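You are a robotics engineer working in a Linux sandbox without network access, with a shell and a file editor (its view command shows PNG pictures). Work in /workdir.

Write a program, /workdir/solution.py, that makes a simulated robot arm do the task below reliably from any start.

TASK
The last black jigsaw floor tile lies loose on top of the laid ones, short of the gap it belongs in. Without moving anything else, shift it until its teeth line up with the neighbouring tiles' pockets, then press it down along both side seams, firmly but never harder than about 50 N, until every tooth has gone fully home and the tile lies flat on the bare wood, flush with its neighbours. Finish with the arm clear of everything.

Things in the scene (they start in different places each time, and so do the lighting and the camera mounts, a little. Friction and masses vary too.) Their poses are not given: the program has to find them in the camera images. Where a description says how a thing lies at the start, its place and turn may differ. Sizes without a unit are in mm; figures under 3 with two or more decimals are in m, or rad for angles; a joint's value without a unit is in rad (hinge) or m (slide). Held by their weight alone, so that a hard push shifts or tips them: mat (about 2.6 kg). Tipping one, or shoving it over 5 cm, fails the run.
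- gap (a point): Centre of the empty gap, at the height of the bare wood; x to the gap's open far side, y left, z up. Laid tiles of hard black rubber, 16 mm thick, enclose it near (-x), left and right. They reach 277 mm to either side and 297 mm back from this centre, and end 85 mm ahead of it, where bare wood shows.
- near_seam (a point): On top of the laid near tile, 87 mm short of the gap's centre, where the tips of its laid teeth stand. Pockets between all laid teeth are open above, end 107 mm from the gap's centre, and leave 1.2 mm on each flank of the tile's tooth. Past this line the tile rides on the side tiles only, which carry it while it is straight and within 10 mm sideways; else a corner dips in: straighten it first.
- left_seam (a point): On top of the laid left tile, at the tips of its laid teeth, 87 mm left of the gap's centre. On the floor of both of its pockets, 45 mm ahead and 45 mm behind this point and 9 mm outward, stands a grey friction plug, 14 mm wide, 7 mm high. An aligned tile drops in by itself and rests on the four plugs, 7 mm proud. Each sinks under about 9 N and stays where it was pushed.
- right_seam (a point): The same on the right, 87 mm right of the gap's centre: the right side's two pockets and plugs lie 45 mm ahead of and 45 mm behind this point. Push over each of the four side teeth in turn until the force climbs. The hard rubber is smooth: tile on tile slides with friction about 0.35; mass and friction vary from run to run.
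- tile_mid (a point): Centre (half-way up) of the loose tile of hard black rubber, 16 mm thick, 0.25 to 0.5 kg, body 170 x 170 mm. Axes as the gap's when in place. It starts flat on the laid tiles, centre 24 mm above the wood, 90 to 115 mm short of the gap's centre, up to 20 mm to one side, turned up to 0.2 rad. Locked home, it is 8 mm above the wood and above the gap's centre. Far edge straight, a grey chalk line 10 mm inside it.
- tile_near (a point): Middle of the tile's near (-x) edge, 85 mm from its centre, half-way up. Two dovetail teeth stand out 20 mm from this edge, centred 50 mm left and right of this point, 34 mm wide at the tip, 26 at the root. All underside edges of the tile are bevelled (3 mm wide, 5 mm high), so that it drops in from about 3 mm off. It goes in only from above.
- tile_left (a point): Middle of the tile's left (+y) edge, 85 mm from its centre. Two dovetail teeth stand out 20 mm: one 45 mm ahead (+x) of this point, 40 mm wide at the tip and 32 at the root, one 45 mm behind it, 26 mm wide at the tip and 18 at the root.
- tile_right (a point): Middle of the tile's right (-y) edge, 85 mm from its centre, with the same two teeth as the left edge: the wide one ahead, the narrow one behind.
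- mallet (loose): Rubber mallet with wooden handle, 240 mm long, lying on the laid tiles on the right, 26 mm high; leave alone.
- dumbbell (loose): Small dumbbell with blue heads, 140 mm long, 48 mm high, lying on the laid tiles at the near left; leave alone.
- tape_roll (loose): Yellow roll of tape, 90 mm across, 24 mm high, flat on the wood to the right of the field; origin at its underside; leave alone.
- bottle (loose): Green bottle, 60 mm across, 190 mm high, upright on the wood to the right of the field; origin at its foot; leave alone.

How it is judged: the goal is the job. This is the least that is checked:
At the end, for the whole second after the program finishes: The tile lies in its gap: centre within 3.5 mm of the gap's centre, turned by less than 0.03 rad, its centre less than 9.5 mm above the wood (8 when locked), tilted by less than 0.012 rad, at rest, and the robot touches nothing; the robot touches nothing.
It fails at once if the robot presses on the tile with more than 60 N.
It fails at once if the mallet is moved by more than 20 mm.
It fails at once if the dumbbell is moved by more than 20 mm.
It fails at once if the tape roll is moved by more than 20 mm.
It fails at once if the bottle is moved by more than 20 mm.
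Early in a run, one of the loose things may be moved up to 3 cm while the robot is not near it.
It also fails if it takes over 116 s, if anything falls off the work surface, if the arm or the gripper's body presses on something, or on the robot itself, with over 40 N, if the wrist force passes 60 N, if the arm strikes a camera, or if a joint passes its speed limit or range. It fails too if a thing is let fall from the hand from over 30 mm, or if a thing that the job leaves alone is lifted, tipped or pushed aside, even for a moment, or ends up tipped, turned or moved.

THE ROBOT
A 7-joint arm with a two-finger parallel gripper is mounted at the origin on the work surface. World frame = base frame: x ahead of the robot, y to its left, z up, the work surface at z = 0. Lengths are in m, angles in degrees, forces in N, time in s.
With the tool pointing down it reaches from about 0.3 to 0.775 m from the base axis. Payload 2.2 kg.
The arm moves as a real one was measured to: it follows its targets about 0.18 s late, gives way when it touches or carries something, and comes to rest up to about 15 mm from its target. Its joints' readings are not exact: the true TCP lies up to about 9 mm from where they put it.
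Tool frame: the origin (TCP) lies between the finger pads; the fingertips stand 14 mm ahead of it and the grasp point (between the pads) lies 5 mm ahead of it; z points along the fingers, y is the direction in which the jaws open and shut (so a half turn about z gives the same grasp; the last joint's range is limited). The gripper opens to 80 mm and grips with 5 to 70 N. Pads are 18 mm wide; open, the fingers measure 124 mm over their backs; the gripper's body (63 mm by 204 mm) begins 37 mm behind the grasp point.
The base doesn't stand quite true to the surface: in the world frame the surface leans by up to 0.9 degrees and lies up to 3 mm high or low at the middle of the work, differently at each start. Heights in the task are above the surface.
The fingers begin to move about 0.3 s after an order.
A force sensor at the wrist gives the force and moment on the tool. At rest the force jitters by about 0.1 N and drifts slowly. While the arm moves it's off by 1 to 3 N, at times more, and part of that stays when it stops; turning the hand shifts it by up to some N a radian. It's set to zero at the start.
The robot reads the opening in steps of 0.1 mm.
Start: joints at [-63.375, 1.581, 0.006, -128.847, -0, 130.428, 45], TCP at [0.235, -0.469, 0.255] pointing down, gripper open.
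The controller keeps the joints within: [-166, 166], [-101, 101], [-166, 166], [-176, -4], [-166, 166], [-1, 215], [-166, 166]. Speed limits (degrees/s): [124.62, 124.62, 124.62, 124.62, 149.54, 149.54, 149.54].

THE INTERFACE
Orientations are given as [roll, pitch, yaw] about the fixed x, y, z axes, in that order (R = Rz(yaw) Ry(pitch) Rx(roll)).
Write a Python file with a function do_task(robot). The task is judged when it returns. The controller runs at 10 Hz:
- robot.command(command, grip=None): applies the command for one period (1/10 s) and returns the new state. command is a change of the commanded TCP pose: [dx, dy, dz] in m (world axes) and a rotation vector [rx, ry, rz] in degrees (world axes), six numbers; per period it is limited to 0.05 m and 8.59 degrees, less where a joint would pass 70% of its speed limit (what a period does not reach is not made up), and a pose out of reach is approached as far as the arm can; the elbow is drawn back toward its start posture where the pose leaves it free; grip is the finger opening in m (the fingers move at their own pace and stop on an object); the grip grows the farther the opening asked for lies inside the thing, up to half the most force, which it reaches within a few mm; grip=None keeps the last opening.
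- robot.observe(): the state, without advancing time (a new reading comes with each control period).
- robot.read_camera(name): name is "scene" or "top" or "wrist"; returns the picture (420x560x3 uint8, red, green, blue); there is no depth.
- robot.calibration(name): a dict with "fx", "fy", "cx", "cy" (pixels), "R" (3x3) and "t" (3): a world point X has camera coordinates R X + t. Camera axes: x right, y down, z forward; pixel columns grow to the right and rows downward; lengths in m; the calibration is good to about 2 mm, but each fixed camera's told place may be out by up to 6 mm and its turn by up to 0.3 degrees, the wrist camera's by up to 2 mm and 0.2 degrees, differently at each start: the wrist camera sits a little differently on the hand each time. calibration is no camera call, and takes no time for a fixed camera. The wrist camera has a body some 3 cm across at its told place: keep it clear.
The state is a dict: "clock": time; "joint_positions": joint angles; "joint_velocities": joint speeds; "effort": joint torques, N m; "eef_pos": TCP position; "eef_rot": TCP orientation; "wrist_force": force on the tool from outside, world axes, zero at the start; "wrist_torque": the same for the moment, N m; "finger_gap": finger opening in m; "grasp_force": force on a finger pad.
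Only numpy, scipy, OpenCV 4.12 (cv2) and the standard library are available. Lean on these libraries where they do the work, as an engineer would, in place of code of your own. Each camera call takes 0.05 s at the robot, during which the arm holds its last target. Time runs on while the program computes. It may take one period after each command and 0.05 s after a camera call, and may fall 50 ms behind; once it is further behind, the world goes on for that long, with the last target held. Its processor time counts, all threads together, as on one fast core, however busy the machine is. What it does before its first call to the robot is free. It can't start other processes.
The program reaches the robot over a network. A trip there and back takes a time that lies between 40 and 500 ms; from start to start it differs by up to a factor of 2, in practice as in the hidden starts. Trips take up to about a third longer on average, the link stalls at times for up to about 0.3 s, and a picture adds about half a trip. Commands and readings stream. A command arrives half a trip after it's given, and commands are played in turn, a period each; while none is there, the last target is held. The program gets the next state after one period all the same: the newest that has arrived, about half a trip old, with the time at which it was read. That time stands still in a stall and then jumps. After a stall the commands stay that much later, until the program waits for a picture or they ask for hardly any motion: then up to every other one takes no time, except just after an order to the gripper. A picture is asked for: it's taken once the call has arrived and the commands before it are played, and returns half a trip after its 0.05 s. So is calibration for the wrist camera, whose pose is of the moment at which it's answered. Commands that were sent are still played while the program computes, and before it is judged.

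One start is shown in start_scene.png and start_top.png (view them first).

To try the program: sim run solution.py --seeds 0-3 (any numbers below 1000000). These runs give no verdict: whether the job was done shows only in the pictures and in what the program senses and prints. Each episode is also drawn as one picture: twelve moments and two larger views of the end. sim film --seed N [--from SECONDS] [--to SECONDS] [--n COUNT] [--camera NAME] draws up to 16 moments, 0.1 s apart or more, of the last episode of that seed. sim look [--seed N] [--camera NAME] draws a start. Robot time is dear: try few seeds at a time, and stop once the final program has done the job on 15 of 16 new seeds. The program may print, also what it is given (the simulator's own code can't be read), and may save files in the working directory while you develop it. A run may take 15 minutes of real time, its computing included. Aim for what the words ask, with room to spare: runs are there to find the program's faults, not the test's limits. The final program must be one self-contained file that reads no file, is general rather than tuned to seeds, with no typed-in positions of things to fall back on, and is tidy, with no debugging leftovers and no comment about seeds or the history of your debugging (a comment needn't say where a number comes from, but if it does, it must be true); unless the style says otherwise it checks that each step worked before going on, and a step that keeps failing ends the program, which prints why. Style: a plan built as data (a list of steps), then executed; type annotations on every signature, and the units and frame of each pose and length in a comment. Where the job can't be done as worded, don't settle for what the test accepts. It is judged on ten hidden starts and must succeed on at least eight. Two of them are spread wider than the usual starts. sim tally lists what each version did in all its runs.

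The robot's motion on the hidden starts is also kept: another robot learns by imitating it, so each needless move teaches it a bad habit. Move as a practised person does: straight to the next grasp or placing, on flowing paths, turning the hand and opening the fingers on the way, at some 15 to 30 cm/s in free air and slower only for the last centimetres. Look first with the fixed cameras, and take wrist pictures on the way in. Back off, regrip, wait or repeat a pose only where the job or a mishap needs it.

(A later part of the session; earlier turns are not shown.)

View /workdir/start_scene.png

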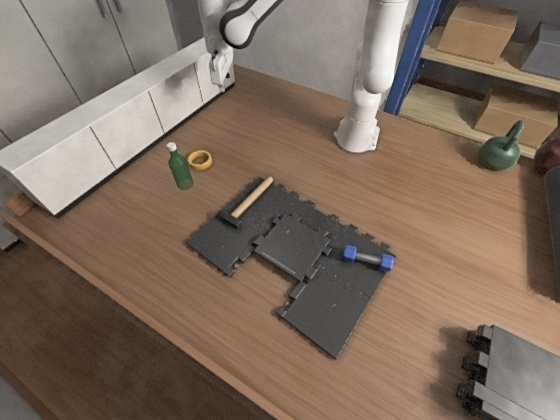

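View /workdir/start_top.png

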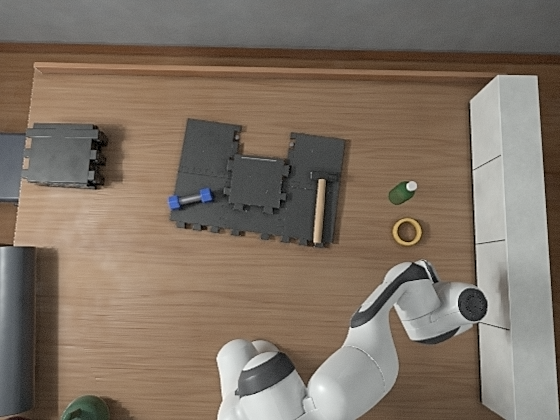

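```bash
cd /workdir; cp solution.py dev/v1_topdrag.py; python3 - <<'E'
s=open('solution.py').read()
def rep(a,b):
    global s
    assert s.count(a)==1,a
    s=s.replace(a,b)
def between(a,b,new):
    global s
    i=s.index(a);j=s.index(b,i);s=s[:i]+new+s[j:]
rep('into its gap with two fingertips and press','into its gap by one of its teeth and press')
between('SENSOR_HEIGHT =','OPEN, SHUT','')
rep('OPEN, SHUT = 0.080, 0.003               # m, finger openings','OPEN, PINCH, SHUT = 0.056, 0.020, 0.003     # m, finger openings asked for')
between('TURN_LAG =','PRESS_X, PRESS_Y','''
# ---- The job ----
LOOK = (-0.095, -0.01, 0.22)            # m, gap frame: fingertips for the wrist picture
LOOK_PITCH = np.radians(-24.0)          # rad, gap frame: tips the camera toward the far edge
TOOTH = (-0.102, -0.050, 0.008)         # m, tile frame: fingertips on the near right tooth
TOOTH_WIDTH = 0.034                     # m
PIVOT_X = 0.06                          # m, tile frame: stays put when a near tooth is nudged
HOLD_FORCE = 9.0                        # N, downward while shifting
DRAG_FORCE = 4.0                        # N, expected sliding friction under HOLD_FORCE
STRAIGHT_BY = -0.092                    # m, gap frame: x of the tile's centre when straightened
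DROP = 0.004                            # m, sinking by which the tooth is in its pocket
''')
between('def chalk_offset','# =====','')
rep('self.zero = np.zeros(6)             # N and N m, world axes: the sensor\'s offset','self.zero = 0.0                     # N, the force sensor\'s upward offset')
between('    def wrench(self)','    def send(','''    def pressure(self) -> float:
        """Force with which the hand presses down, N."""
        return float(self.state["wrist_force"][2] - self.zero)

    def tare(self) -> None:
        self.zero += self.pressure()

''')
between('        self.hold = np.eye(4) ','    def find_gap','''        self.hold = np.eye(4)               # tile frame: the fingertips while they hold it
        self.trim = np.zeros(3)             # x, y (m), yaw (rad), gap frame: offsets arm friction
        self.shifted = False                # whether the tile has been taken hold of yet
        self.heights: dict[tuple[float, float], float] = {}     # m, gap frame: at each press

    def hand(self) -> Array:
        """coordinates() of the fingertips in the gap frame."""
        return coordinates(inverse(self.gap) @ self.arm.tips())

    def held_tile(self) -> Array:
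        """x, y, z (m) and yaw (rad) of the tile in the fingers, gap frame."""
        x, y, z, _, _, yaw = self.hand()
        return coordinates(pose(x, y, z, yaw=yaw) @ inverse(self.hold))[[0, 1, 2, 5]]

    def steer(self, place: Array, drag: Array, force: float = HOLD_FORCE,
              grip: float | None = None) -> None:
        """One period of guiding the held tile while leaning on it with `force` (N).

        `place` is its x, y (m) and yaw (rad), `drag` the push on it (x, y in N), gap frame.
        """
        aim = pose(*place[:2], THICKNESS, yaw=place[2]) @ self.hold
        self.arm.send(self.gap @ aim, self.gap[:3, :3] @ np.r_[-drag, force], grip)

''')
rep('if not self.touched:\n            mat_top','if not self.shifted:\n            mat_top')
rep('self.gap[2, 3] if self.touched else z','self.gap[2, 3] if self.shifted else z')
between('    def land(','    def press(','''    def reach(self) -> None:
        """Lower the open fingers on either side of the near right tooth."""
        x, y, z, _, _, yaw = coordinates(self.tile @ pose(*TOOTH))
        above = 2 * THICKNESS + 0.010
        self.arm.glide(self.gap, [np.array([x, y, above + 0.07, 0, 0, yaw]),
                                  np.array([x, y, above, 0, 0, yaw])], speed=0.22)
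        self.arm.tare()
        goal, aim = np.array([x, y, z, yaw]), np.array([x, y, above, yaw])
        for count in range(45):
            error = goal - self.hand()[[0, 1, 2, 5]]
            if self.arm.pressure() > 6.0:
                raise StepFailed("the fingers came down on something")
            if np.all(np.abs(error) < (0.005, 0.003, 0.0025, 0.035)):
                return
            if error[2] > -0.03:            # the trailing hand has all but arrived
                aim[[0, 1, 3]] += 0.08 * error[[0, 1, 3]]
            aim[2] = max(aim[2] - 0.004, z - 0.004) if count < 15 else aim[2] + 0.08 * error[2]
            self.arm.send(self.gap @ pose(*aim[:3], yaw=aim[3]), np.zeros(3))
        raise StepFailed("the fingers did not settle beside the tooth")

    def pinch(self) -> None:
        """Close the fingers on the tooth and work out how the tile then lies in them."""
        for _ in range(25):
            self.arm.send(self.arm.aim, np.zeros(3), PINCH)
            if self.arm.state["grasp_force"] > 15.0:
                break
        if self.arm.state["grasp_force"] <= 15.0 or abs(
                self.arm.state["finger_gap"] - TOOTH_WIDTH) > 0.005:
            raise StepFailed("the fingers did not close on the tooth")
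        self.shifted = True
        x, y, z, _, _, yaw = self.hand()
        hand = pose(x, y, z, yaw=yaw)
        nudge = (inverse(self.tile) @ hand)[1, 3] - TOOTH[1]
        swing = nudge / (TOOTH[0] - PIVOT_X)
        self.tile = self.tile @ pose(PIVOT_X, yaw=swing) @ pose(-PIVOT_X)
        self.hold = inverse(self.tile) @ hand

    def straighten(self) -> None:
        """Turn the tile square and centre it while the near tile still carries it."""
        start = coordinates(self.tile)[[0, 1, 5]]
        end = np.array([np.clip(start[0], STRAIGHT_BY, -0.012), 0.0, 0.0])
        travel = (pose(*end[:2]) @ self.hold - self.tile @ self.hold)[:2, 3]
        drag = DRAG_FORCE * travel / (np.linalg.norm(travel) + 0.004)
        duration = 0.5 + max(np.linalg.norm(travel) / 0.05, abs(start[2]) / 0.25)
        for u in ease(duration):
            self.steer(start + u * (end - start), u * drag, min(1.0, 2 * u) * HOLD_FORCE)
        for _ in range(10):
            _, y, _, yaw = self.held_tile()
            if abs(y) < 0.009 and abs(yaw) < 0.09:
                return
            self.steer(end, drag)
        raise StepFailed(f"the tile is {1e3 * y:.0f} mm to the side, turned {yaw:.2f} rad")

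    def slide_in(self) -> None:
        """Slide the tile along the gap's centre line until the held tooth sinks in."""
        x = coordinates(inverse(self.gap) @ self.arm.aim @ inverse(self.hold))[0]
        drag = -(self.gap[:3, :3].T @ self.arm.load)[:2]
        drift, speed, riding = np.zeros(2), 0.0, self.held_tile()[2]
        while True:
            at_x, at_y, at_z, at_yaw = self.held_tile()
            if at_x < -0.015:
                riding = at_z
            elif at_z < riding - DROP:
                return
            if at_x > 0.007 or x > 0.022:
                raise StepFailed("the tile did not drop into the gap")
            speed = min(speed + 0.015, np.clip(-1.8 * x, 0.009, 0.06))
            x += speed * PERIOD
            drag += 0.35 * (np.array([DRAG_FORCE, 0.0]) - drag)
            error = -np.array([at_y, at_yaw])
            drift += 0.08 * np.clip(error, -np.array([0.003, 0.02]), (0.003, 0.02))
            self.steer(np.r_[x, drift + 0.3 * error], drag)

    def release(self) -> None:
        """Let go of the tooth, so that the tile settles on the plugs."""
        self.arm.unload(grip=RELEASE)
        for _ in range(20):
            if self.arm.state["finger_gap"] > TOOTH_WIDTH + 0.003:
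                return
            self.arm.hold()
        raise StepFailed("the fingers did not open")

''')
rep('OPEN, PINCH, SHUT = 0.056, 0.020, 0.003     #','OPEN, PINCH, RELEASE, SHUT = 0.056, 0.020, 0.046, 0.003     #')
rep("        self.trim = np.zeros(3)             # x, y (m), yaw (rad), gap frame: offsets arm friction\n","")
rep('def unload(self) -> None:','def unload(self, grip: float | None = None) -> None:')
rep('(1 - u) * load)','(1 - u) * load, grip)')
rep('''    Step("land", Job.land, resume="look"),
''','''    Step("reach", Job.reach, resume="look"),
    Step("pinch", Job.pinch, resume="look"),
''')
rep('''    Step("press near left"''','''    Step("release", Job.release),
    Step("press near left"''')
rep('''        self.arm.unload()
        view =''','''        if self.arm.state["grasp_force"] > 1.0:
            self.release()
        view =''')
rep("speed=0.17, grip=SHUT)","speed=0.17, grip=SHUT)")
open('solution.py','w').write(s)

s=open('dev/tail.py').read()
rep(';_ct=chalk_offset','')
between('def chalk_offset','def do_task','')
rep("self.wrench(),self.imbalance(),","np.r_[self.state['wrist_force'],self.state['wrist_torque']],self.state['finger_gap']*1e3,")
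rep("j.arm.wrench()[:3]","j.arm.state['wrist_force'],'gap %.1f'%(j.arm.state['finger_gap']*1e3)")
rep("'land',","'reach','pinch','release',")
between("                    if FINAL_LOOK:\n                        p=","                if s.name=='check","                if PICS and s.name in('reach','pinch','straighten','release'): j.arm.picture()\n")
open('dev/tail.py','w').write(s)
E
sed -i 's/echo "FINAL_LOOK=${FL:-0}"/echo "FINAL_LOOK=${FL:-0};PICS=${PICS:-0}"/' dev/go.sh
PICS=1 FL=1 bash dev/go.sh 2;  python3 dev/show.py 11717 rea pin str sl rel press_near_l
```

View /tmp/a.png

```text
seed 2: ran (61.83 s, 0.32 s of it while the program computed)
  peaks (forces smoothed over 0.04 s; joint_speed as a share of its limit): {'wrist_N': 43.39, 'joint_speed': 0.38}
  printed:
     fit [674.9 -44.7   0.2  -0.8  -0.6  -4.9] [-101.4    6.4   21.7    0.     0.   -10.1] 158 moved [-0.6  1.8  0.2 -0.8 -0.6 -0. ]
    look              t=4.2 hand [-109.2   -4.3  220.5   -0.1  -23.3   -0.6] tile [-109.2   -4.3  220.5   -0.6] F [-0.   0.1  0.2] gap 56.0
    reach             t=7.9 hand [-211.6  -25.5   24.9   -0.1    0.    -9.6] tile [-211.6  -25.5   24.9   -9.6] F [-0.2  0.1 -0. ] gap 56.0
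    pinch             t=9.5 hand [-211.   -24.6   24.7   -0.2    0.   -10.2] tile [-101.1    6.    16.   -10.4] F [-1.4  0.2  3.4] gap 32.2
    straighten        t=11.5 hand [-200.4  -45.3   24.5   -0.4   -0.6   -0.7] tile [-97.    3.   15.8  -0.9] F [-2.1  2.9  8.8] gap 32.2
     maxFx 3.9
    slide in          t=15.0 hand [-104.5  -49.5   20.    -0.3   -0.6   -0.1] tile [-1.6 -0.1 11.4 -0.3] F [-2.5 -0.1  5.1] gap 32.2
    release           t=16.5 hand [-103.6  -50.4   20.2   -0.6   -0.2   -0.3] tile [-0.5 -1.5 11.5 -0.6] F [-0.  -0.6  1.2] gap 46.0
    'check flush' failed: the teeth stood [7.4 7.  6.5 3.7] mm proud
    'check flush' failed: the teeth stood [5.3 6.2 4.6 3.6] mm proud
    'check flush' failed: the teeth stood [5.3 6.2 4.7 3.7] mm proud
    Giving up at 'check flush'.
     fit [670.9 -45.3   1.4  -0.8  -1.   -4.8] [ 1.5 -1.4  4.2 -0.   0.  -0.1] 71 moved [-3.9 -1.   1.2 -0.8 -1.   0.1]
    key 11717
seed 2 drawn, picture: /workdir/pics/film_15_2.png
1 run
reach 4.4 [-103.0   -5.0  217.3   -0.0   -0.9] 0.0 [-109.1   -4.3  220.5   -0.1  -23.3   -0.6] [-109.1   -4.3   -0.6] [0.0 0.1 0.2] 55.96 0.01
reach 4.5 [-110.1   -6.3  210.2    0.0   -1.5] 0.0 [-109.1   -4.3  220.5   -0.1  -23.3   -0.6] [-109.1   -4.3   -0.6] [0.0 0.1 0.3] 55.96 0.00
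reach 4.6 [-120.7   -8.3  199.3    0.0   -2.4] 0.0 [-109.1   -4.3  220.5   -0.1  -23.3   -0.6] [-109.1   -4.3   -0.6] [-0.0  0.1  0.4] 55.96 0.01
reach 4.7 [-133.9  -10.7  185.2    0.0   -3.6] 0.0 [-109.1   -4.3  220.5   -0.1  -23.3   -0.6] [-109.1   -4.3   -0.6] [0.0 0.2 0.4] 55.96 0.01
reach 4.7 [-148.5  -13.4  168.4   -0.0   -4.8] 0.0 [-109.1   -4.3  220.5   -0.1  -23.3   -0.6] [-109.1   -4.3   -0.6] [0.0 0.2 0.4] 55.96 0.01
reach 4.9 [-163.5  -16.2  149.7   -0.0   -6.1] 0.0 [-109.6   -5.0  218.9   -0.1  -23.1   -0.7] [-109.6   -5.0   -0.7] [0.2 0.1 0.7] 55.96 0.02
reach 5.0 [-177.8  -18.8  129.6    0.0   -7.3] 0.0 [-112.7   -6.2  213.4   -0.0  -21.9   -1.1] [-112.7   -6.2   -1.1] [-0.4  0.2  0.4] 55.96 0.01
reach 5.2 [-190.3  -21.1  109.1    0.0   -8.4] 0.0 [-117.3   -7.5  205.9    0.0  -20.4   -1.6] [-117.3   -7.5   -1.6] [ 0.1 -0.2  0.4] 55.96 0.01
reach 5.2 [-200.0  -22.9   89.0   -0.0   -9.2] 0.0 [-121.7   -8.6  199.9    0.1  -19.2   -2.1] [-121.7   -8.6   -2.1] [0.7 0.2 0.4] 55.96 0.01
reach 5.3 [-206.4  -24.1   70.7    0.0   -9.8] 0.0 [-131.0  -10.5  189.1    0.1  -17.0   -2.9] [-131.0  -10.5   -2.9] [ 0.7  0.5 -0.1] 55.96 0.01
reach 5.4 [-209.6  -24.7   55.6    0.0  -10.0] 0.0 [-137.4  -11.7  181.8    0.1  -15.6   -3.4] [-137.4  -11.7   -3.4] [0.2 0.8 0.1] 55.96 0.01
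reach 5.5 [-210.5  -24.9   45.6    0.0  -10.1] 0.0 [-164.2  -16.7  149.7    0.1   -9.9   -5.5] [-164.2  -16.7   -5.5] [-0.6  0.4  0.6] 55.96 -0.00
reach 5.6 [-210.6  -24.9   42.0    0.0  -10.1] 0.0 [-176.0  -18.9  133.6    0.1   -7.5   -6.5] [-176.0  -18.9   -6.5] [-0.3  0.4  0.4] 55.96 0.01
reach 5.7 [-210.6  -24.9   38.0    0.0  -10.1] 0.0 [-188.6  -21.2  113.8    0.2   -4.9   -7.6] [-188.6  -21.2   -7.6] [ 0.4 -0.6  0.4] 55.96 -0.00
reach 5.8 [-210.6  -24.9   34.0    0.0  -10.1] 0.0 [-200.9  -23.2   91.3    0.3   -2.2   -8.6] [-200.9  -23.2   -8.6] [-0.6 -0.5  0.0] 55.96 -0.00
reach 6.0 [-210.6  -24.9   30.0    0.0  -10.1] 0.0 [-208.0  -24.2   74.1    0.4   -0.6   -9.2] [-208.0  -24.2   -9.2] [-0.4 -0.1 -0.7] 55.96 -0.01
reach 6.0 [-210.6  -24.9   26.0    0.0  -10.1] 0.0 [-212.5  -24.4   59.6    0.4    0.2   -9.6] [-212.5  -24.4   -9.6] [-0.8  0.3  0.2] 55.96 -0.00
reach 6.1 [-210.6  -24.9   22.0    0.0  -10.1] 0.0 [-214.8  -24.3   51.4    0.5    0.5   -9.7] [-214.8  -24.3   -9.7] [-0.1  0.0 -0.4] 55.96 -0.00
reach 6.2 [-210.2  -24.9   20.0    0.0  -10.2] 0.0 [-216.5  -23.9   44.5    0.5    0.6   -9.8] [-216.5  -23.9   -9.8] [-0.1  0.1 -0.3] 55.96 0.01
reach 6.3 [-209.7  -25.0   20.0    0.0  -10.2] 0.0 [-217.2  -23.7   40.8    0.5    0.6   -9.8] [-217.2  -23.7   -9.8] [ 0.2  0.0 -0.1] 55.96 0.01
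reach 6.4 [-209.2  -25.1   20.0    0.0  -10.2] 0.0 [-217.4  -23.6   38.8    0.5    0.5   -9.8] [-217.4  -23.6   -9.8] [-0.1 -0.1 -0.0] 55.96 -0.00
reach 6.5 [-208.7  -25.2   20.0    0.0  -10.2] 0.0 [-217.9  -23.5   34.9    0.4    0.5   -9.8] [-217.9  -23.5   -9.8] [ 0.4 -0.1  0.2] 55.96 -0.00
reach 6.7 [-208.1  -25.3   20.0    0.0  -10.2] 0.0 [-218.2  -23.5   31.3    0.4    0.4   -9.8] [-218.2  -23.5   -9.8] [-0.2 -0.1 -0.2] 55.96 -0.00
reach 6.8 [-207.5  -25.4   20.0    0.0  -10.3] 0.0 [-218.3  -23.6   27.9    0.4    0.5   -9.8] [-218.3  -23.6   -9.8] [ 0.4  0.3 -0.1] 55.96 -0.01
reach 6.8 [-206.9  -25.5   20.0    0.0  -10.3] 0.0 [-218.1  -23.7   25.5    0.3    0.5   -9.8] [-218.1  -23.7   -9.8] [0.2 0.0 0.1] 55.96 -0.00
reach 6.9 [-206.3  -25.6   20.0    0.0  -10.3] 0.0 [-217.5  -23.9   24.6    0.3    0.5   -9.8] [-217.5  -23.9   -9.8] [0.1 0.3 0.1] 55.96 -0.00
reach 7.0 [-205.7  -25.7   20.0    0.0  -10.4] 0.0 [-216.7  -24.1   24.5    0.2    0.4   -9.7] [-216.7  -24.1   -9.7] [-0.0  0.2  0.1] 55.96 -0.01
reach 7.1 [-205.2  -25.7   20.0    0.0  -10.4] 0.0 [-215.7  -24.3   24.8    0.2    0.3   -9.7] [-215.7  -24.3   -9.7] [0.3 0.1 0.3] 55.96 -0.00
reach 7.2 [-204.8  -25.8   19.9    0.0  -10.4] 0.0 [-215.0  -24.5   25.1    0.1    0.3   -9.7] [-215.0  -24.5   -9.7] [-0.1  0.0  0.3] 55.96 -0.01
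pinch 8.0 [-204.8  -25.8   19.9    0.0  -10.4] 0.0 [-211.5  -25.5   24.8   -0.1    0.0   -9.6] [-211.5  -25.5   -9.6] [-0.2  0.1  0.1] 55.96 -0.00
pinch 8.1 [-204.8  -25.8   19.9    0.0  -10.4] 0.0 [-211.4  -25.5   24.8   -0.1    0.0   -9.6] [-211.4  -25.5   -9.6] [-0.2  0.1  0.1] 55.96 -0.00
pinch 8.2 [-204.8  -25.8   19.9    0.0  -10.4] 0.0 [-211.4  -25.5   24.8   -0.1    0.0   -9.6] [-211.4  -25.5   -9.6] [-0.1  0.3  0.0] 55.96 -0.01
pinch 8.2 [-204.8  -25.8   19.9    0.0  -10.4] 0.0 [-211.4  -25.5   24.8   -0.1    0.0   -9.6] [-211.4  -25.5   -9.6] [-0.2  0.2  0.0] 55.96 0.00
pinch 8.3 [-204.8  -25.8   19.9    0.0  -10.4] 0.0 [-211.4  -25.5   24.8   -0.1    0.0   -9.6] [-211.4  -25.5   -9.6] [-0.1  0.2  0.2] 55.96 -0.01
pinch 8.5 [-204.8  -25.8   19.9    0.0  -10.4] 0.0 [-211.4  -25.6   24.7   -0.2    0.0   -9.6] [-211.4  -25.6   -9.6] [0.0 0.1 0.1] 55.96 0.00
pinch 8.6 [-204.8  -25.8   19.9    0.0  -10.4] 0.0 [-211.4  -25.6   24.7   -0.2    0.0   -9.7] [-211.4  -25.6   -9.7] [-0.0  0.1  0.0] 55.32 -0.00
pinch 8.7 [-204.8  -25.8   19.9    0.0  -10.4] 0.0 [-211.5  -25.5   24.7   -0.2    0.0   -9.8] [-211.5  -25.5   -9.8] [-0.0  0.1 -0.0] 47.51 0.00
pinch 8.8 [-204.8  -25.8   19.9    0.0  -10.4] 0.0 [-211.2  -25.0   24.7   -0.2    0.0   -9.8] [-211.2  -25.0   -9.8] [ 0.4  0.3 -0.3] 37.02 -0.00
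pinch 8.9 [-204.8  -25.8   19.9    0.0  -10.4] 0.0 [-211.1  -24.7   24.7   -0.2    0.0   -9.9] [-211.1  -24.7   -9.9] [-0.3  0.2  0.8] 32.21 -0.01
straighten 9.6 [-210.9  -25.1   24.7    0.0   -9.7] 0.0 [-211.0  -24.6   24.7   -0.2    0.0  -10.2] [-101.1    6.0  -10.4] [-1.4  0.2  3.6] 32.21 0.11
straighten 9.6 [-210.2  -26.4   24.7    0.0   -9.2] 1.0 [-211.0  -24.6   24.7   -0.2    0.0  -10.2] [-101.1    6.0  -10.4] [-1.5  0.1  3.6] 32.21 0.11
straighten 9.8 [-209.1  -28.2   24.7    0.0   -8.5] 2.0 [-211.0  -24.6   24.7   -0.2    0.0  -10.2] [-101.1    6.0  -10.4] [-1.5  0.1  3.6] 32.21 0.11
straighten 9.9 [-207.7  -30.5   24.7    0.0   -7.6] 4.0 [-211.0  -24.6   24.7   -0.2    0.0  -10.2] [-101.1    6.0  -10.4] [-1.4  0.2  3.6] 32.21 0.11
straighten 10.0 [-206.0  -33.2   24.7    0.0   -6.5] 6.0 [-211.0  -24.6   24.7   -0.2    0.0  -10.2] [-101.1    6.0  -10.4] [-1.6  0.1  3.7] 32.21 0.11
straighten 10.1 [-204.2  -36.1   24.7    0.0   -5.4] 8.0 [-211.0  -24.5   24.7   -0.2    0.0  -10.2] [-101.1    6.0  -10.4] [-1.2 -0.2  3.5] 32.21 0.10
straighten 10.2 [-202.3  -39.0   24.7    0.0   -4.2] 9.0 [-211.0  -24.6   24.7   -0.2    0.0  -10.1] [-101.1    6.1  -10.4] [-1.2  0.0  3.3] 32.21 0.05
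straighten 10.3 [-200.4  -41.8   24.7    0.0   -3.1] 9.0 [-211.0  -24.6   24.7   -0.2    0.0   -9.9] [-101.2    6.5  -10.2] [0.5 0.5 1.9] 32.21 -0.08
straighten 10.4 [-198.6  -44.4   24.7    0.0   -2.0] 9.0 [-211.0  -25.6   24.6   -0.3    0.0   -9.4] [-101.5    6.5   -9.6] [0.6 0.9 2.4] 32.21 -0.07
straighten 10.4 [-197.0  -46.7   24.7    0.0   -1.1] 9.0 [-211.1  -26.6   24.6   -0.3    0.0   -8.9] [-101.9    6.5   -9.1] [0.8 1.0 3.3] 32.21 -0.07
straighten 10.5 [-195.7  -48.4   24.7    0.0   -0.4] 9.0 [-210.9  -27.8   24.6   -0.4    0.0   -8.2] [-102.1    6.6   -8.5] [0.1 1.6 5.2] 32.21 -0.07
straighten 10.7 [-194.9  -49.6   24.7    0.0    0.1] 9.0 [-209.6  -30.4   24.5   -0.4   -0.1   -6.6] [-101.8    7.0   -6.9] [-0.6  2.9  7.8] 32.21 -0.03
straighten 10.8 [-194.6  -50.0   24.7    0.0    0.3] 9.0 [-208.7  -32.1   24.5   -0.4   -0.1   -5.7] [-101.4    6.9   -6.0] [-0.9  3.2  7.9] 32.21 0.01
straighten 10.9 [-194.6  -50.0   24.7    0.0    0.3] 9.0 [-206.7  -35.3   24.5   -0.4   -0.2   -4.3] [-100.5    6.4   -4.6] [-1.9  3.3  8.4] 32.21 0.06
slide_in 11.7 [-192.8  -51.8   24.7    0.0    0.6] 9.0 [-200.3  -45.3   24.5   -0.4   -0.6   -0.7] [-97.0   3.0  -0.9] [-2.1  2.9  8.8] 32.21 0.04
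slide_in 11.7 [-189.7  -52.2   24.7    0.0    0.7] 9.0 [-200.3  -45.3   24.5   -0.4   -0.6   -0.7] [-97.0   3.0  -0.9] [-2.1  2.9  8.8] 32.21 0.03
slide_in 11.9 [-185.1  -52.5   24.7    0.0    0.8] 9.0 [-200.3  -45.3   24.5   -0.4   -0.6   -0.6] [-97.0   3.0  -0.9] [-2.0  3.0  8.8] 32.21 0.04
slide_in 12.0 [-179.1  -52.9   24.7    0.0    0.8] 9.0 [-200.3  -45.3   24.5   -0.4   -0.6   -0.6] [-97.0   3.0  -0.9] [-2.1  2.9  8.8] 32.21 0.03
slide_in 12.1 [-173.0  -53.3   24.7    0.0    0.9] 9.0 [-200.3  -45.3   24.5   -0.4   -0.6   -0.6] [-97.0   3.1  -0.9] [-2.4  2.6  8.6] 32.21 0.03
slide_in 12.1 [-166.9  -53.6   24.7    0.0    1.0] 9.0 [-200.1  -45.4   24.5   -0.4   -0.7   -0.6] [-96.8   3.1  -0.8] [-2.9  2.3  8.6] 32.21 0.04
slide_in 12.2 [-160.9  -54.0   24.7    0.0    1.0] 9.0 [-199.7  -45.7   24.5   -0.4   -0.7   -0.4] [-96.5   3.0  -0.7] [-3.6  1.8  8.9] 32.21 0.09
slide_in 12.4 [-154.9  -54.2   24.7    0.0    1.0] 9.0 [-196.0  -46.8   24.6   -0.4   -0.6   -0.1] [-93.1   2.6  -0.4] [-3.9  1.1  7.7] 32.21 0.14
slide_in 12.5 [-148.9  -54.1   24.7    0.0    1.0] 9.0 [-191.4  -47.5   24.6   -0.5   -0.7    0.0] [-88.6   2.1  -0.2] [-3.7  0.1  7.5] 32.21 0.12
slide_in 12.6 [-143.0  -54.2   24.7    0.0    1.0] 9.0 [-185.7  -48.1   24.7   -0.5   -0.7    0.1] [-83.0   1.6  -0.1] [-3.3  0.6  7.1] 32.21 0.12
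slide_in 12.7 [-137.0  -54.1   24.7    0.0    0.9] 9.0 [-180.0  -48.8   24.8   -0.5   -0.7    0.2] [-77.4   1.1  -0.0] [-3.3  0.3  7.7] 32.21 0.13
slide_in 12.8 [-131.0  -54.0   24.7    0.0    0.9] 9.0 [-173.8  -49.6   24.8   -0.6   -0.7    0.3] [-71.3   0.5   0.1] [-3.1  0.5  7.6] 32.21 0.14
slide_in 12.8 [-125.8  -53.8   24.7    0.0    0.9] 9.0 [-171.8  -49.9   24.9   -0.6   -0.7    0.4] [-69.3   0.3   0.1] [-3.2  1.0  7.5] 32.21 0.14
slide_in 12.9 [-121.5  -53.7   24.7    0.0    0.9] 9.0 [-166.2  -50.6   24.9   -0.6   -0.7    0.4] [-63.7  -0.3   0.1] [-3.4  1.1  7.5] 32.21 0.15
slide_in 13.0 [-118.1  -53.4   24.7    0.0    0.8] 9.0 [-156.7  -51.8   25.0   -0.7   -0.7    0.4] [-54.3  -1.6   0.1] [-3.3  0.8  7.4] 32.21 0.15
slide_in 13.2 [-115.2  -52.9   24.7    0.0    0.8] 9.0 [-149.8  -52.5   25.1   -0.6   -0.7    0.4] [-47.3  -2.3   0.1] [-2.9  0.3  7.3] 32.21 0.15
slide_in 13.3 [-112.8  -52.5   24.7    0.0    0.8] 9.0 [-143.7  -52.7   25.2   -0.6   -0.7    0.3] [-41.2  -2.6   0.0] [-3.1  1.1  7.4] 32.21 0.14
slide_in 13.3 [-110.9  -52.3   24.7    0.0    0.8] 9.0 [-138.8  -52.6   25.2   -0.6   -0.7    0.3] [-36.3  -2.6   0.0] [-3.0  0.2  6.9] 32.21 0.13
slide_in 13.4 [-109.3  -52.1   24.7    0.0    0.9] 9.0 [-133.4  -52.4   25.3   -0.6   -0.7    0.2] [-30.8  -2.5  -0.0] [-3.2  0.2  7.3] 32.21 0.12
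slide_in 13.5 [-108.0  -52.0   24.7    0.0    0.9] 9.0 [-129.6  -52.2   25.3   -0.6   -0.7    0.2] [-26.9  -2.3  -0.1] [-3.1  0.3  7.6] 32.21 0.12
slide_in 13.7 [-106.9  -51.8   24.7    0.0    0.9] 9.0 [-124.3  -51.9   25.4   -0.6   -0.7    0.2] [-21.6  -2.1  -0.1] [-3.1 -0.0  7.8] 32.21 0.13
slide_in 13.8 [-106.0  -51.8   24.7    0.0    0.9] 9.0 [-121.3  -51.7   25.4   -0.6   -0.6    0.2] [-18.6  -1.9  -0.1] [-3.2  0.1  7.6] 32.21 0.12
slide_in 13.8 [-105.1  -51.7   24.7    0.0    0.9] 9.0 [-119.4  -51.5   25.5   -0.6   -0.6    0.2] [-16.7  -1.7  -0.1] [-3.1 -0.3  7.9] 32.21 0.13
slide_in 14.0 [-104.2  -51.6   24.7    0.0    0.9] 9.0 [-117.0  -51.2   25.5   -0.6   -0.6    0.2] [-14.3  -1.4  -0.1] [-3.2  0.2  8.1] 32.21 0.13
slide_in 14.1 [-103.3  -51.6   24.7    0.0    0.9] 9.0 [-115.1  -51.1   25.5   -0.6   -0.6    0.2] [-12.5  -1.2  -0.1] [-3.1 -0.1  8.0] 32.21 0.13
slide_in 14.1 [-102.4  -51.6   24.7    0.0    0.9] 9.0 [-114.3  -51.0   25.5   -0.6   -0.6    0.2] [-11.7  -1.1  -0.1] [-3.2 -0.0  7.9] 32.21 0.14
slide_in 14.2 [-101.4  -51.5   24.7    0.0    0.9] 9.0 [-113.5  -50.9   25.5   -0.6   -0.6    0.2] [-10.9  -1.0  -0.1] [-3.2  0.0  8.1] 32.21 0.13
slide_in 14.4 [-100.5  -51.5   24.7    0.0    0.9] 9.0 [-111.6  -50.8   25.6   -0.6   -0.6    0.2] [-9.1 -0.8 -0.0] [-3.2  0.1  7.9] 32.21 0.15
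slide_in 14.5 [-99.7 -51.5  24.7   0.0   0.9] 9.0 [-110.8  -50.7   25.6   -0.6   -0.6    0.3] [-8.2 -0.7 -0.0] [-3.2  0.2  7.9] 32.21 0.15
slide_in 14.5 [-98.8 -51.4  24.7   0.0   0.9] 9.0 [-110.2  -50.6   25.6   -0.6   -0.6    0.3] [-7.7 -0.6  0.0] [-3.1  0.0  7.8] 32.21 0.15
slide_in 14.6 [-97.9 -51.4  24.7   0.0   0.9] 9.0 [-109.1  -50.5   25.4   -0.6   -0.6    0.3] [-6.5 -0.5  0.0] [-3.3  0.1  8.0] 32.21 0.14
slide_in 14.8 [-97.0 -51.4  24.7   0.0   0.9] 9.0 [-107.1  -50.2   24.8   -0.5   -0.7    0.2] [-4.5 -0.4 -0.1] [-0.7 -0.0  4.6] 32.21 0.04
slide_in 14.9 [-96.0 -51.5  24.7   0.0   1.0] 9.0 [-105.7  -49.9   23.2   -0.4   -0.7    0.1] [-3.0 -0.2 -0.2] [-1.1 -0.3  4.4] 32.21 0.05
slide_in 14.9 [-95.1 -51.6  24.7   0.0   1.0] 9.0 [-104.7  -49.7   21.8   -0.3   -0.7    0.0] [-1.9 -0.2 -0.3] [-1.3 -0.4  3.5] 32.21 0.05
slide_in 15.0 [-94.2 -51.7  24.7   0.0   1.0] 9.0 [-104.5  -49.5   20.0   -0.3   -0.6   -0.1] [-1.6 -0.1 -0.3] [-2.5 -0.1  5.1] 32.21 -0.01
release 15.1 [-95.8 -51.3  24.0  -0.0   0.9] 8.0 [-104.2  -49.4   19.8   -0.2   -0.5   -0.2] [-1.2 -0.4 -0.5] [-3.1  0.6  4.8] 32.21 -0.44
release 15.3 [-99.3 -50.6  22.4  -0.1   0.5] 4.0 [-104.2  -49.5   19.9   -0.2   -0.4   -0.3] [-1.1 -0.5 -0.6] [-3.3  0.7  5.0] 32.21 -0.35
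release 15.4 [-102.9  -49.8   20.8   -0.2    0.1] 1.0 [-104.2  -49.5   19.9   -0.2   -0.3   -0.3] [-1.1 -0.6 -0.6] [-3.8  0.8  5.4] 32.21 -0.33
release 15.5 [-104.5  -49.5   20.0   -0.3   -0.1] 0.0 [-104.2  -49.5   19.9   -0.2   -0.2   -0.4] [-1.0 -0.6 -0.6] [-4.1  0.9  5.3] 32.21 -0.34
release 15.6 [-104.5  -49.5   20.0   -0.3   -0.1] 0.0 [-104.1  -49.5   19.9   -0.2   -0.1   -0.4] [-1.0 -0.7 -0.6] [-4.1  0.7  4.9] 32.21 -0.36
release 15.7 [-104.5  -49.5   20.0   -0.3   -0.1] 0.0 [-104.2  -49.5   19.9   -0.2   -0.1   -0.4] [-1.0 -0.7 -0.7] [-4.4  0.9  5.7] 32.21 -0.31
release 15.8 [-104.5  -49.5   20.0   -0.3   -0.1] 0.0 [-104.2  -49.5   19.9   -0.3   -0.0   -0.4] [-1.0 -0.8 -0.7] [-5.5  0.9  7.3] 32.21 -0.26
release 15.9 [-104.5  -49.5   20.0   -0.3   -0.1] 0.0 [-104.2  -51.8   20.0   -0.5   -0.0   -0.6] [-0.9 -3.3 -0.9] [-1.4 -2.6  3.5] 37.66 0.04
press_near_l 16.6 [-104.4  -49.3   22.8   -0.2   -0.1] 0.0 [-103.6  -50.4   20.2   -0.6   -0.2   -0.3] [-0.5 -1.5 -0.6] [-0.0 -0.6  1.4] 46.01 0.01
press_near_l 16.6 [-103.1  -46.7   29.7   -0.2   -0.1] 0.0 [-103.6  -50.4   20.2   -0.6   -0.2   -0.3] [-0.5 -1.5 -0.6] [-0.1 -0.6  1.4] 46.01 0.00
press_near_l 16.8 [-99.6 -39.0  37.4  -0.1  -0.0] 0.0 [-103.6  -50.4   20.2   -0.6   -0.2   -0.3] [-0.5 -1.5 -0.6] [-0.1 -0.6  1.3] 46.01 0.00
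press_near_l 16.8 [-94.0 -27.1  43.7  -0.1  -0.0] 0.0 [-103.6  -50.4   20.2   -0.6   -0.2   -0.3] [-0.5 -1.5 -0.6] [ 0.0 -0.6  1.3] 46.01 0.01
press_near_l 17.0 [-87.1 -12.3  48.0  -0.1  -0.0] 0.0 [-103.6  -50.4   20.2   -0.6   -0.2   -0.3] [-0.5 -1.5 -0.6] [-0.1 -0.6  1.1] 46.01 0.01
press_near_l 17.1 [-79.5   3.9  50.4  -0.0  -0.0] 0.0 [-103.4  -49.9   20.6   -0.6   -0.2   -0.3] [-0.3 -0.9 -0.6] [ 0.2  0.0 -0.3] 46.01 0.00
press_near_l 17.2 [-71.7  20.8  51.2  -0.0  -0.0] 0.0 [-102.3  -48.4   22.5   -0.6   -0.4   -0.2] [ 0.7  0.8 -0.5] [-0.6  0.0 -0.0] 44.83 -0.00
press_near_l 17.3 [-64.0  37.2  50.4  -0.0  -0.0] 0.0 [-100.7  -46.2   25.9   -0.6   -0.6   -0.0] [ 2.2  3.3 -0.3] [ -2.4 -10.2  -2.4] 36.06 0.12
press_near_l 17.4 [-57.0  52.3  47.9  -0.0  -0.0] 0.0 [-99.4 -43.4  30.6  -0.7  -0.7   0.2] [ 3.2  6.5 -0.0] [-0.6 -0.0 -0.2] 26.21 -0.01
press_near_l 17.5 [-51.1  64.9  43.7  -0.0  -0.0] 0.0 [-96.5 -35.2  36.2  -0.7  -0.7   0.6] [ 5.8 15.5  0.4] [-0.6 -0.8 -0.9] 17.87 0.00
press_near_l 17.5 [-46.9  73.9  37.9  -0.0  -0.0] 0.0 [-94.9 -30.7  38.6  -0.6  -0.7   0.8] [ 7.3 20.2  0.5] [-0.3 -1.0 -0.2] 14.55 -0.00
press_near_l 17.7 [-45.2  77.6  31.7  -0.0  -0.0] 0.0 [-84.8  -2.6  48.9  -0.6  -0.7   1.2] [17.0 49.1  0.9] [-0.5 -0.4  0.1] 3.64 0.01
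press_near_l 17.8 [-45.0  78.0  29.0   0.0   0.0] 0.0 [-78.1  18.4  54.8  -0.5  -0.7   1.3] [23.5 70.3  1.0] [-0.4 -0.1 -0.3] 3.10 -0.00
press_near_l 17.9 [-45.0  78.0  24.7   0.0   0.0] 0.0 [-72.7  33.9  57.3  -0.5  -0.7   1.3] [28.9 85.8  1.1] [-0.2  0.5  0.8] 3.00 -0.00
press_near_l 17.9 [-45.0  78.0  20.3   0.0   0.0] 0.0 [-68.7  44.2  57.3  -0.5  -0.7   1.3] [32.9 96.1  1.1] [-0.2 -0.0  0.5] 3.00 -0.00
press_near_l 18.1 [-45.0  78.0  16.0   0.0   0.0] 0.0 [-62.3  59.7  53.6  -0.4  -0.7   1.3] [ 39.4 111.6   1.1] [0.4 0.2 1.1] 3.00 0.00
press_near_l 18.2 [-45.0  78.0  16.0   0.0   0.0] 4.0 [-57.3  70.8  46.4  -0.4  -0.6   1.3] [ 44.4 122.7   1.0] [0.7 0.4 0.5] 3.00 0.00
press_near_l 18.3 [-45.0  78.0  16.0   0.0   0.0] 8.0 [-54.9  76.0  38.6  -0.4  -0.4   1.3] [ 46.8 127.8   1.0] [0.6 1.0 0.1] 3.00 0.01
press_near_l 18.4 [-45.0  78.0  16.0   0.0   0.0] 12.0 [-54.1  76.9  34.0  -0.4  -0.2   1.2] [ 47.6 128.6   0.9] [ 0.5  0.4 -0.0] 3.00 -0.00
press_near_l 18.4 [-45.0  78.0  16.0   0.0   0.0] 16.0 [-53.7  76.9  30.3  -0.4  -0.0   1.2] [ 48.1 128.5   0.9] [-0.0  0.2  0.3] 3.00 -0.00
press_near_l 18.5 [-45.0  78.0  16.0   0.0   0.0] 20.0 [-53.4  77.0  28.2  -0.4   0.1   1.2] [ 48.4 128.6   0.9] [-4.8 -0.1  9.6] 3.00 0.02
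press_near_l 18.7 [-45.0  78.0  16.0   0.0   0.0] 24.0 [-53.4  76.9  28.1  -0.4   0.1   1.2] [ 48.4 128.5   0.9] [-4.2 -0.1 10.1] 3.00 0.01
press_near_l 18.7 [-45.0  78.0  16.0   0.0   0.0] 28.0 [-53.4  76.9  28.0  -0.4   0.1   1.2] [ 48.4 128.5   0.9] [-4.6 -0.3 11.3] 3.00 0.01
press_near_l 18.9 [-45.0  78.0  16.0   0.0   0.0] 32.0 [-54.0  77.0  25.6  -0.5   0.2   1.1] [ 47.8 128.6   0.9] [-2.5  1.1 13.5] 3.00 -0.01
press_near_l 19.0 [-45.0  78.0  16.0   0.0   0.0] 36.0 [-54.2  77.2  23.7  -0.5   0.4   1.1] [ 47.6 128.7   0.8] [-8.1  0.6 22.6] 3.00 -0.06
press_near_l 19.0 [-45.0  78.0  16.0   0.0   0.0] 36.0 [-54.2  77.2  23.7  -0.5   0.4   1.1] [ 47.6 128.7   0.8] [-8.1  0.6 22.6] 3.00 -0.06
press_near_l 19.1 [-45.0  78.0  16.0   0.0   0.0] 36.0 [-54.3  77.2  23.5  -0.5   0.4   1.1] [ 47.6 128.6   0.8] [-8.5  0.3 28.6] 3.00 -0.05
press_near_l 19.2 [-45.0  78.0  16.0   0.0   0.0] 36.0 [-54.4  77.2  23.4  -0.5   0.4   1.0] [ 47.5 128.5   0.8] [-8.0  0.3 30.2] 3.00 -0.05
press_near_l 29.5 [-44.9 -78.0  16.2  -0.1  -0.1] 34.0 [-43.3 -77.2  19.6  -1.1   0.6  -1.0] [ 60.3 -29.5  -1.3] [-6.1  1.0 35.8] 3.00 0.03
press_near_l 29.6 [-44.7 -77.8  16.7  -0.2  -0.2] 29.0 [-43.4 -77.2  19.4  -1.1   0.6  -1.0] [ 60.2 -29.5  -1.3] [-7.2  1.2 40.3] 3.00 0.04
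press_near_l 29.6 [-44.3 -77.7  17.5  -0.4  -0.4] 22.0 [-43.4 -77.2  19.4  -1.1   0.6  -1.0] [ 60.2 -29.4  -1.3] [-7.2  1.2 40.4] 3.00 0.04
press_near_l 29.8 [-43.9 -77.5  18.3  -0.7  -0.6] 14.0 [-43.4 -77.2  19.4  -1.1   0.6  -1.0] [ 60.2 -29.4  -1.3] [-7.3  1.3 40.3] 3.00 0.04
press_near_l 29.9 [-43.6 -77.3  19.0  -0.9  -0.8] 7.0 [-43.4 -77.2  19.4  -1.1   0.6  -1.0] [ 60.2 -29.4  -1.3] [-7.2  1.2 40.3] 3.00 0.03
press_near_l 29.9 [-43.3 -77.2  19.5  -1.1  -1.0] 2.0 [-43.4 -77.2  19.5  -1.1   0.6  -1.0] [ 60.3 -29.4  -1.3] [-6.2  1.1 37.3] 3.00 0.03
press_near_l 30.0 [-43.2 -77.2  19.7  -1.1  -1.0] 0.0 [-43.3 -77.2  19.7  -1.1   0.6  -1.0] [ 60.4 -29.5  -1.3] [-4.0  0.7 30.4] 3.00 0.02
press_near_l 30.1 [-43.2 -77.0  22.3  -1.0  -1.0] 0.0 [-43.2 -77.2  19.9  -1.1   0.6  -1.0] [ 60.5 -29.5  -1.3] [-2.4  0.4 23.1] 3.00 0.02
press_near_l 30.2 [-43.3 -74.2  28.8  -0.9  -0.8] 0.0 [-43.0 -77.2  20.3  -1.1   0.5  -1.0] [ 60.7 -29.5  -1.3] [-0.2  0.1 11.8] 3.00 -0.01
press_near_l 30.4 [-43.4 -66.2  36.2  -0.7  -0.6] 0.0 [-42.8 -77.2  20.6  -1.1   0.5  -1.0] [ 60.8 -29.5  -1.3] [ 0.8 -0.1  5.0] 3.00 -0.00
press_near_l 30.5 [-43.5 -53.6  42.3  -0.5  -0.4] 0.0 [-42.7 -77.2  20.7  -1.1   0.5  -1.0] [ 60.9 -29.5  -1.3] [ 0.7 -0.1  2.2] 3.00 -0.01
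press_near_l 30.6 [-43.7 -37.9  46.7  -0.3  -0.3] 0.0 [-42.7 -77.2  20.8  -1.1   0.5  -1.0] [ 60.9 -29.5  -1.3] [ 0.5 -0.1  0.9] 3.00 -0.02
press_near_l 30.6 [-43.9 -20.3  49.6  -0.2  -0.2] 0.0 [-42.6 -77.2  21.0  -1.1   0.5  -1.0] [ 61.0 -29.4  -1.3] [-0.3 -0.1 -0.1] 3.00 -0.00
press_near_l 30.6 [-44.1  -1.7  51.0  -0.1  -0.1] 0.0 [-42.6 -77.2  21.0  -1.1   0.5  -1.0] [ 61.0 -29.4  -1.3] [-0.3 -0.1 -0.1] 3.00 -0.00
press_near_l 30.6 [-44.3  16.9  51.0  -0.1  -0.1] 0.0 [-42.6 -77.2  21.0  -1.1   0.5  -1.0] [ 61.0 -29.4  -1.3] [-0.3 -0.1 -0.1] 3.00 -0.00
press_near_l 30.9 [-44.5  34.7  49.7  -0.0  -0.0] 0.0 [-37.3 -66.2  32.7  -1.0  -0.2  -0.1] [ 65.6 -16.8  -0.4] [-0.4 -1.1  0.2] 3.00 0.01
press_near_l 31.1 [-44.7  50.8  47.0  -0.0  -0.0] 0.0 [-35.3 -53.9  38.9  -0.9  -0.4   0.3] [67.2 -3.8  0.1] [ 0.6  0.0 -0.0] 3.00 0.00
press_near_l 31.2 [-44.8  64.2  42.9  -0.0  -0.0] 0.0 [-34.7 -41.2  43.4  -0.8  -0.4   0.6] [67.6  9.5  0.4] [ 0.3 -0.1  0.2] 3.00 0.02
press_near_l 31.3 [-45.0  73.7  37.3  -0.0  -0.0] 0.0 [-34.8 -29.9  45.6  -0.6  -0.5   0.7] [67.3 20.9  0.5] [ 0.3 -0.7 -0.2] 3.00 -0.00
press_near_l 31.4 [-45.0  77.6  31.5  -0.0  -0.0] 0.0 [-35.1 -14.9  47.0  -0.5  -0.5   0.8] [67.0 36.1  0.5] [-0.1 -1.1  0.3] 3.00 0.01
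press_near_l 31.5 [-45.0  78.0  29.0   0.0   0.0] 0.0 [-35.7   7.0  47.7  -0.3  -0.5   0.9] [66.3 58.1  0.6] [-0.2  0.2  0.1] 3.00 0.02
press_near_l 31.5 [-45.0  78.0  24.7   0.0   0.0] 0.0 [-36.2  18.6  47.7  -0.2  -0.5   1.0] [65.8 69.9  0.7] [-0.4 -0.1  0.2] 3.00 0.01
press_near_l 31.6 [-45.0  78.0  20.3   0.0   0.0] 0.0 [-37.8  39.3  47.5  -0.1  -0.5   1.1] [64.1 90.7  0.8] [0.4 0.0 0.7] 3.00 0.00
press_near_l 31.8 [-45.0  78.0  16.0   0.0   0.0] 0.0 [-40.1  58.0  47.0  -0.0  -0.4   1.1] [ 61.8 109.5   0.8] [ 0.1  0.1 -0.0] 3.00 0.01
press_near_l 31.9 [-45.0  78.0  16.0   0.0   0.0] 4.0 [-42.4  69.9  45.0  -0.0  -0.3   1.1] [ 59.4 121.3   0.8] [0.3 1.0 0.4] 3.00 0.00
press_near_l 32.0 [-45.0  78.0  16.0   0.0   0.0] 8.0 [-45.5  77.2  40.4  -0.1   0.1   1.0] [ 56.4 128.6   0.8] [-0.4  0.9 -0.3] 3.00 -0.01
press_near_l 32.1 [-45.0  78.0  16.0   0.0   0.0] 12.0 [-47.4  79.2  36.1  -0.1   0.4   1.0] [ 54.5 130.4   0.7] [-0.2  1.1  0.0] 3.00 0.00
press_near_l 32.2 [-45.0  78.0  16.0   0.0   0.0] 16.0 [-48.5  79.0  31.4  -0.1   0.5   0.9] [ 53.5 130.2   0.6] [-0.1  0.5  0.1] 3.00 -0.00
press_near_l 32.3 [-45.0  78.0  16.0   0.0   0.0] 20.0 [-49.3  79.0  26.9  -0.1   0.6   0.9] [ 52.7 130.1   0.6] [0.1 0.2 0.3] 3.00 0.00
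press_near_l 32.4 [-45.0  78.0  16.0   0.0   0.0] 24.0 [-50.1  78.9  22.9  -0.1   0.6   0.9] [ 52.0 130.0   0.6] [0.3 0.4 0.6] 3.00 0.00
press_near_l 32.4 [-45.0  78.0  16.0   0.0   0.0] 28.0 [-50.0  78.9  21.9  -0.1   0.6   0.9] [ 52.0 130.0   0.6] [-1.9  1.1  9.3] 3.00 -0.01
press_near_l 32.6 [-45.0  78.0  16.0   0.0   0.0] 32.0 [-50.0  78.9  21.8  -0.1   0.6   0.9] [ 52.0 130.0   0.6] [-4.0  0.6 13.4] 3.00 -0.01
press_near_l 32.7 [-45.0  78.0  16.0   0.0   0.0] 36.0 [-50.1  78.9  21.6  -0.1   0.6   0.9] [ 51.9 129.9   0.6] [-5.4  0.5 17.7] 3.00 0.00
press_near_l 32.8 [-45.0  78.0  16.0   0.0   0.0] 36.0 [-50.2  78.9  21.5  -0.1   0.6   0.9] [ 51.9 129.9   0.6] [-7.1  0.4 23.0] 3.00 0.02
press_near_l 32.9 [-45.0  78.0  16.0   0.0   0.0] 36.0 [-50.2  78.9  21.4  -0.1   0.6   0.9] [ 51.8 129.9   0.6] [-8.2  0.4 26.4] 3.00 0.01
press_near_l 33.0 [-45.0  78.0  16.0   0.0   0.0] 36.0 [-50.3  78.9  21.3  -0.1   0.6   0.9] [ 51.7 129.9   0.6] [-9.8  0.2 32.2] 3.00 0.02
press_near_l 43.3 [-44.9 -78.0  16.2  -0.1  -0.1] 34.0 [-43.5 -77.2  19.5  -1.1   0.6  -1.0] [ 60.1 -29.5  -1.3] [-6.7  1.3 38.2] 3.00 0.03
press_near_l 43.3 [-44.7 -77.8  16.7  -0.2  -0.2] 29.0 [-43.6 -77.2  19.4  -1.1   0.7  -1.0] [ 60.1 -29.5  -1.3] [-7.4  1.3 40.6] 3.00 0.03
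press_near_l 43.5 [-44.4 -77.7  17.4  -0.4  -0.4] 22.0 [-43.6 -77.2  19.4  -1.1   0.7  -1.0] [ 60.1 -29.5  -1.3] [-7.3  1.3 40.5] 3.00 0.03
press_near_l 43.6 [-44.1 -77.5  18.2  -0.7  -0.6] 14.0 [-43.6 -77.2  19.4  -1.1   0.7  -1.0] [ 60.1 -29.5  -1.3] [-7.4  1.3 40.5] 3.00 0.03
press_near_l 43.6 [-43.7 -77.4  18.9  -0.9  -0.8] 7.0 [-43.6 -77.2  19.4  -1.1   0.7  -1.0] [ 60.1 -29.5  -1.3] [-7.3  1.3 40.5] 3.00 0.03
press_near_l 43.7 [-43.5 -77.2  19.4  -1.0  -1.0] 2.0 [-43.6 -77.2  19.4  -1.1   0.7  -1.0] [ 60.1 -29.5  -1.3] [-7.3  1.3 40.4] 3.00 0.03
press_near_l 43.8 [-43.4 -77.2  19.6  -1.1  -1.0] 0.0 [-43.5 -77.2  19.5  -1.1   0.6  -1.0] [ 60.1 -29.5  -1.3] [-6.0  1.1 36.6] 3.00 0.03
press_near_l 43.8 [-43.4 -77.0  22.2  -1.0  -1.0] 0.0 [-43.5 -77.2  19.5  -1.1   0.6  -1.0] [ 60.1 -29.5  -1.3] [-6.0  1.1 36.6] 3.00 0.03
press_near_l 44.0 [-43.5 -74.3  28.7  -0.9  -0.8] 0.0 [-43.2 -77.2  20.1  -1.1   0.6  -1.0] [ 60.5 -29.5  -1.3] [-1.4  0.2 17.9] 3.00 0.01
press_near_l 44.2 [-43.5 -66.2  36.1  -0.7  -0.6] 0.0 [-43.1 -77.2  20.4  -1.1   0.6  -1.0] [ 60.6 -29.5  -1.3] [0.1 0.0 9.4] 3.00 0.01
press_near_l 44.2 [-43.7 -53.6  42.2  -0.5  -0.4] 0.0 [-43.0 -77.2  20.4  -1.1   0.6  -1.0] [ 60.6 -29.5  -1.3] [ 0.3 -0.0  9.1] 3.00 -0.01
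press_near_l 44.4 [-43.8 -37.9  46.7  -0.3  -0.3] 0.0 [-42.9 -77.2  20.6  -1.1   0.5  -1.0] [ 60.7 -29.5  -1.3] [ 0.9 -0.1  3.1] 3.00 -0.02
press_near_l 44.5 [-44.0 -20.3  49.6  -0.2  -0.2] 0.0 [-42.9 -77.2  20.7  -1.1   0.5  -1.0] [ 60.8 -29.5  -1.3] [ 0.7 -0.1  1.2] 3.00 -0.01
press_near_l 44.5 [-44.2  -1.7  51.0  -0.1  -0.1] 0.0 [-42.8 -77.2  20.9  -1.1   0.5  -1.0] [ 60.9 -29.5  -1.3] [-0.1 -0.0  0.2] 3.00 0.01
press_near_l 44.7 [-44.4  16.9  51.0  -0.1  -0.1] 0.0 [-41.8 -76.2  22.7  -1.1   0.3  -0.9] [ 61.8 -28.3  -1.2] [-0.3 -0.2 -0.5] 3.00 -0.01
press_near_l 44.8 [-44.6  34.7  49.7  -0.0  -0.0] 0.0 [-39.5 -72.2  27.3  -1.1   0.0  -0.6] [ 63.8 -23.6  -0.8] [ 0.2 -0.8 -0.1] 3.00 -0.00
press_near_l 44.9 [-44.7  50.8  47.0  -0.0  -0.0] 0.0 [-37.1 -64.0  33.3  -1.0  -0.2  -0.0] [ 65.7 -14.6  -0.3] [-0.4 -0.2  0.2] 3.00 0.01
press_near_l 45.0 [-44.9  64.2  42.9  -0.0  -0.0] 0.0 [-35.0 -48.8  40.3  -0.8  -0.4   0.4] [67.4  1.4  0.1] [-0.4 -1.4 -0.4] 3.00 0.00
press_near_l 45.1 [-45.0  73.7  37.3  -0.0  -0.0] 0.0 [-34.4 -30.7  45.2  -0.6  -0.5   0.7] [67.9 20.0  0.4] [-0.2 -0.0  0.1] 3.00 0.01
press_near_l 45.2 [-45.0  77.6  31.5  -0.0  -0.0] 0.0 [-34.6 -12.5  47.8  -0.4  -0.5   0.8] [67.5 38.5  0.6] [-0.1  0.5  0.6] 3.00 0.01
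press_near_l 45.3 [-45.0  78.0  29.0   0.0   0.0] 0.0 [-35.4   7.6  48.7  -0.3  -0.6   1.0] [66.5 58.9  0.7] [-0.8 -0.3  0.5] 3.00 0.01
press_near_l 45.4 [-45.0  78.0  24.7   0.0   0.0] 0.0 [-36.9  28.3  48.4  -0.1  -0.5   1.1] [65.0 79.7  0.8] [-0.1  0.3 -0.4] 3.00 0.01
press_near_l 45.5 [-45.0  78.0  20.3   0.0   0.0] 0.0 [-38.3  41.4  48.1  -0.1  -0.5   1.1] [63.6 92.8  0.8] [0.1 0.7 0.0] 3.00 0.01
press_near_l 45.5 [-45.0  78.0  16.0   0.0   0.0] 0.0 [-39.1  48.1  47.9  -0.0  -0.4   1.1] [62.7 99.5  0.8] [-0.5  0.3 -0.6] 3.00 0.01
press_near_l 45.7 [-45.0  78.0  16.0   0.0   0.0] 4.0 [-43.3  70.9  44.6  -0.0  -0.1   1.0] [ 58.5 122.3   0.8] [-0.2  0.5  0.4] 3.00 -0.00
press_near_l 45.8 [-45.0  78.0  16.0   0.0   0.0] 8.0 [-46.0  76.9  40.4  -0.1   0.2   1.0] [ 55.9 128.2   0.7] [-0.3  0.9 -0.1] 3.00 0.00
press_near_l 45.8 [-45.0  78.0  16.0   0.0   0.0] 12.0 [-47.5  78.9  36.8  -0.1   0.4   1.0] [ 54.4 130.1   0.7] [-0.5  1.1  0.1] 3.00 0.00
press_near_l 46.0 [-45.0  78.0  16.0   0.0   0.0] 16.0 [-48.6  79.0  32.1  -0.1   0.5   0.9] [ 53.4 130.1   0.6] [-0.0  0.2  0.0] 3.00 -0.00
press_near_l 46.0 [-45.0  78.0  16.0   0.0   0.0] 20.0 [-49.4  78.9  27.9  -0.1   0.6   0.9] [ 52.7 130.0   0.6] [-0.1 -0.1  0.2] 3.00 0.00
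press_near_l 46.1 [-45.0  78.0  16.0   0.0   0.0] 24.0 [-50.1  78.8  23.7  -0.1   0.6   0.9] [ 51.9 129.9   0.6] [0.1 0.1 0.6] 3.00 -0.00
press_near_l 46.2 [-45.0  78.0  16.0   0.0   0.0] 28.0 [-50.4  78.8  21.9  -0.1   0.6   0.9] [ 51.7 129.9   0.6] [-2.2 -0.2  8.5] 3.00 -0.02
press_near_l 46.4 [-45.0  78.0  16.0   0.0   0.0] 32.0 [-50.5  78.8  21.8  -0.1   0.6   0.8] [ 51.6 129.8   0.6] [-3.3  0.1 12.3] 3.00 -0.01
press_near_l 46.4 [-45.0  78.0  16.0   0.0   0.0] 36.0 [-50.5  78.8  21.7  -0.1   0.6   0.8] [ 51.6 129.8   0.6] [-4.6 -0.1 16.0] 3.00 -0.02
press_near_l 46.6 [-45.0  78.0  16.0   0.0   0.0] 36.0 [-50.6  78.8  21.5  -0.1   0.6   0.8] [ 51.5 129.8   0.5] [-6.6 -0.1 22.7] 3.00 -0.01
press_near_l 46.6 [-45.0  78.0  16.0   0.0   0.0] 36.0 [-50.6  78.8  21.4  -0.1   0.6   0.8] [ 51.5 129.7   0.5] [-7.8 -0.1 25.9] 3.00 -0.00
press_near_l 46.8 [-45.0  78.0  16.0   0.0   0.0] 36.0 [-50.7  78.8  21.3  -0.1   0.6   0.8] [ 51.4 129.7   0.5] [-9.4 -0.2 31.2] 3.00 0.01
```

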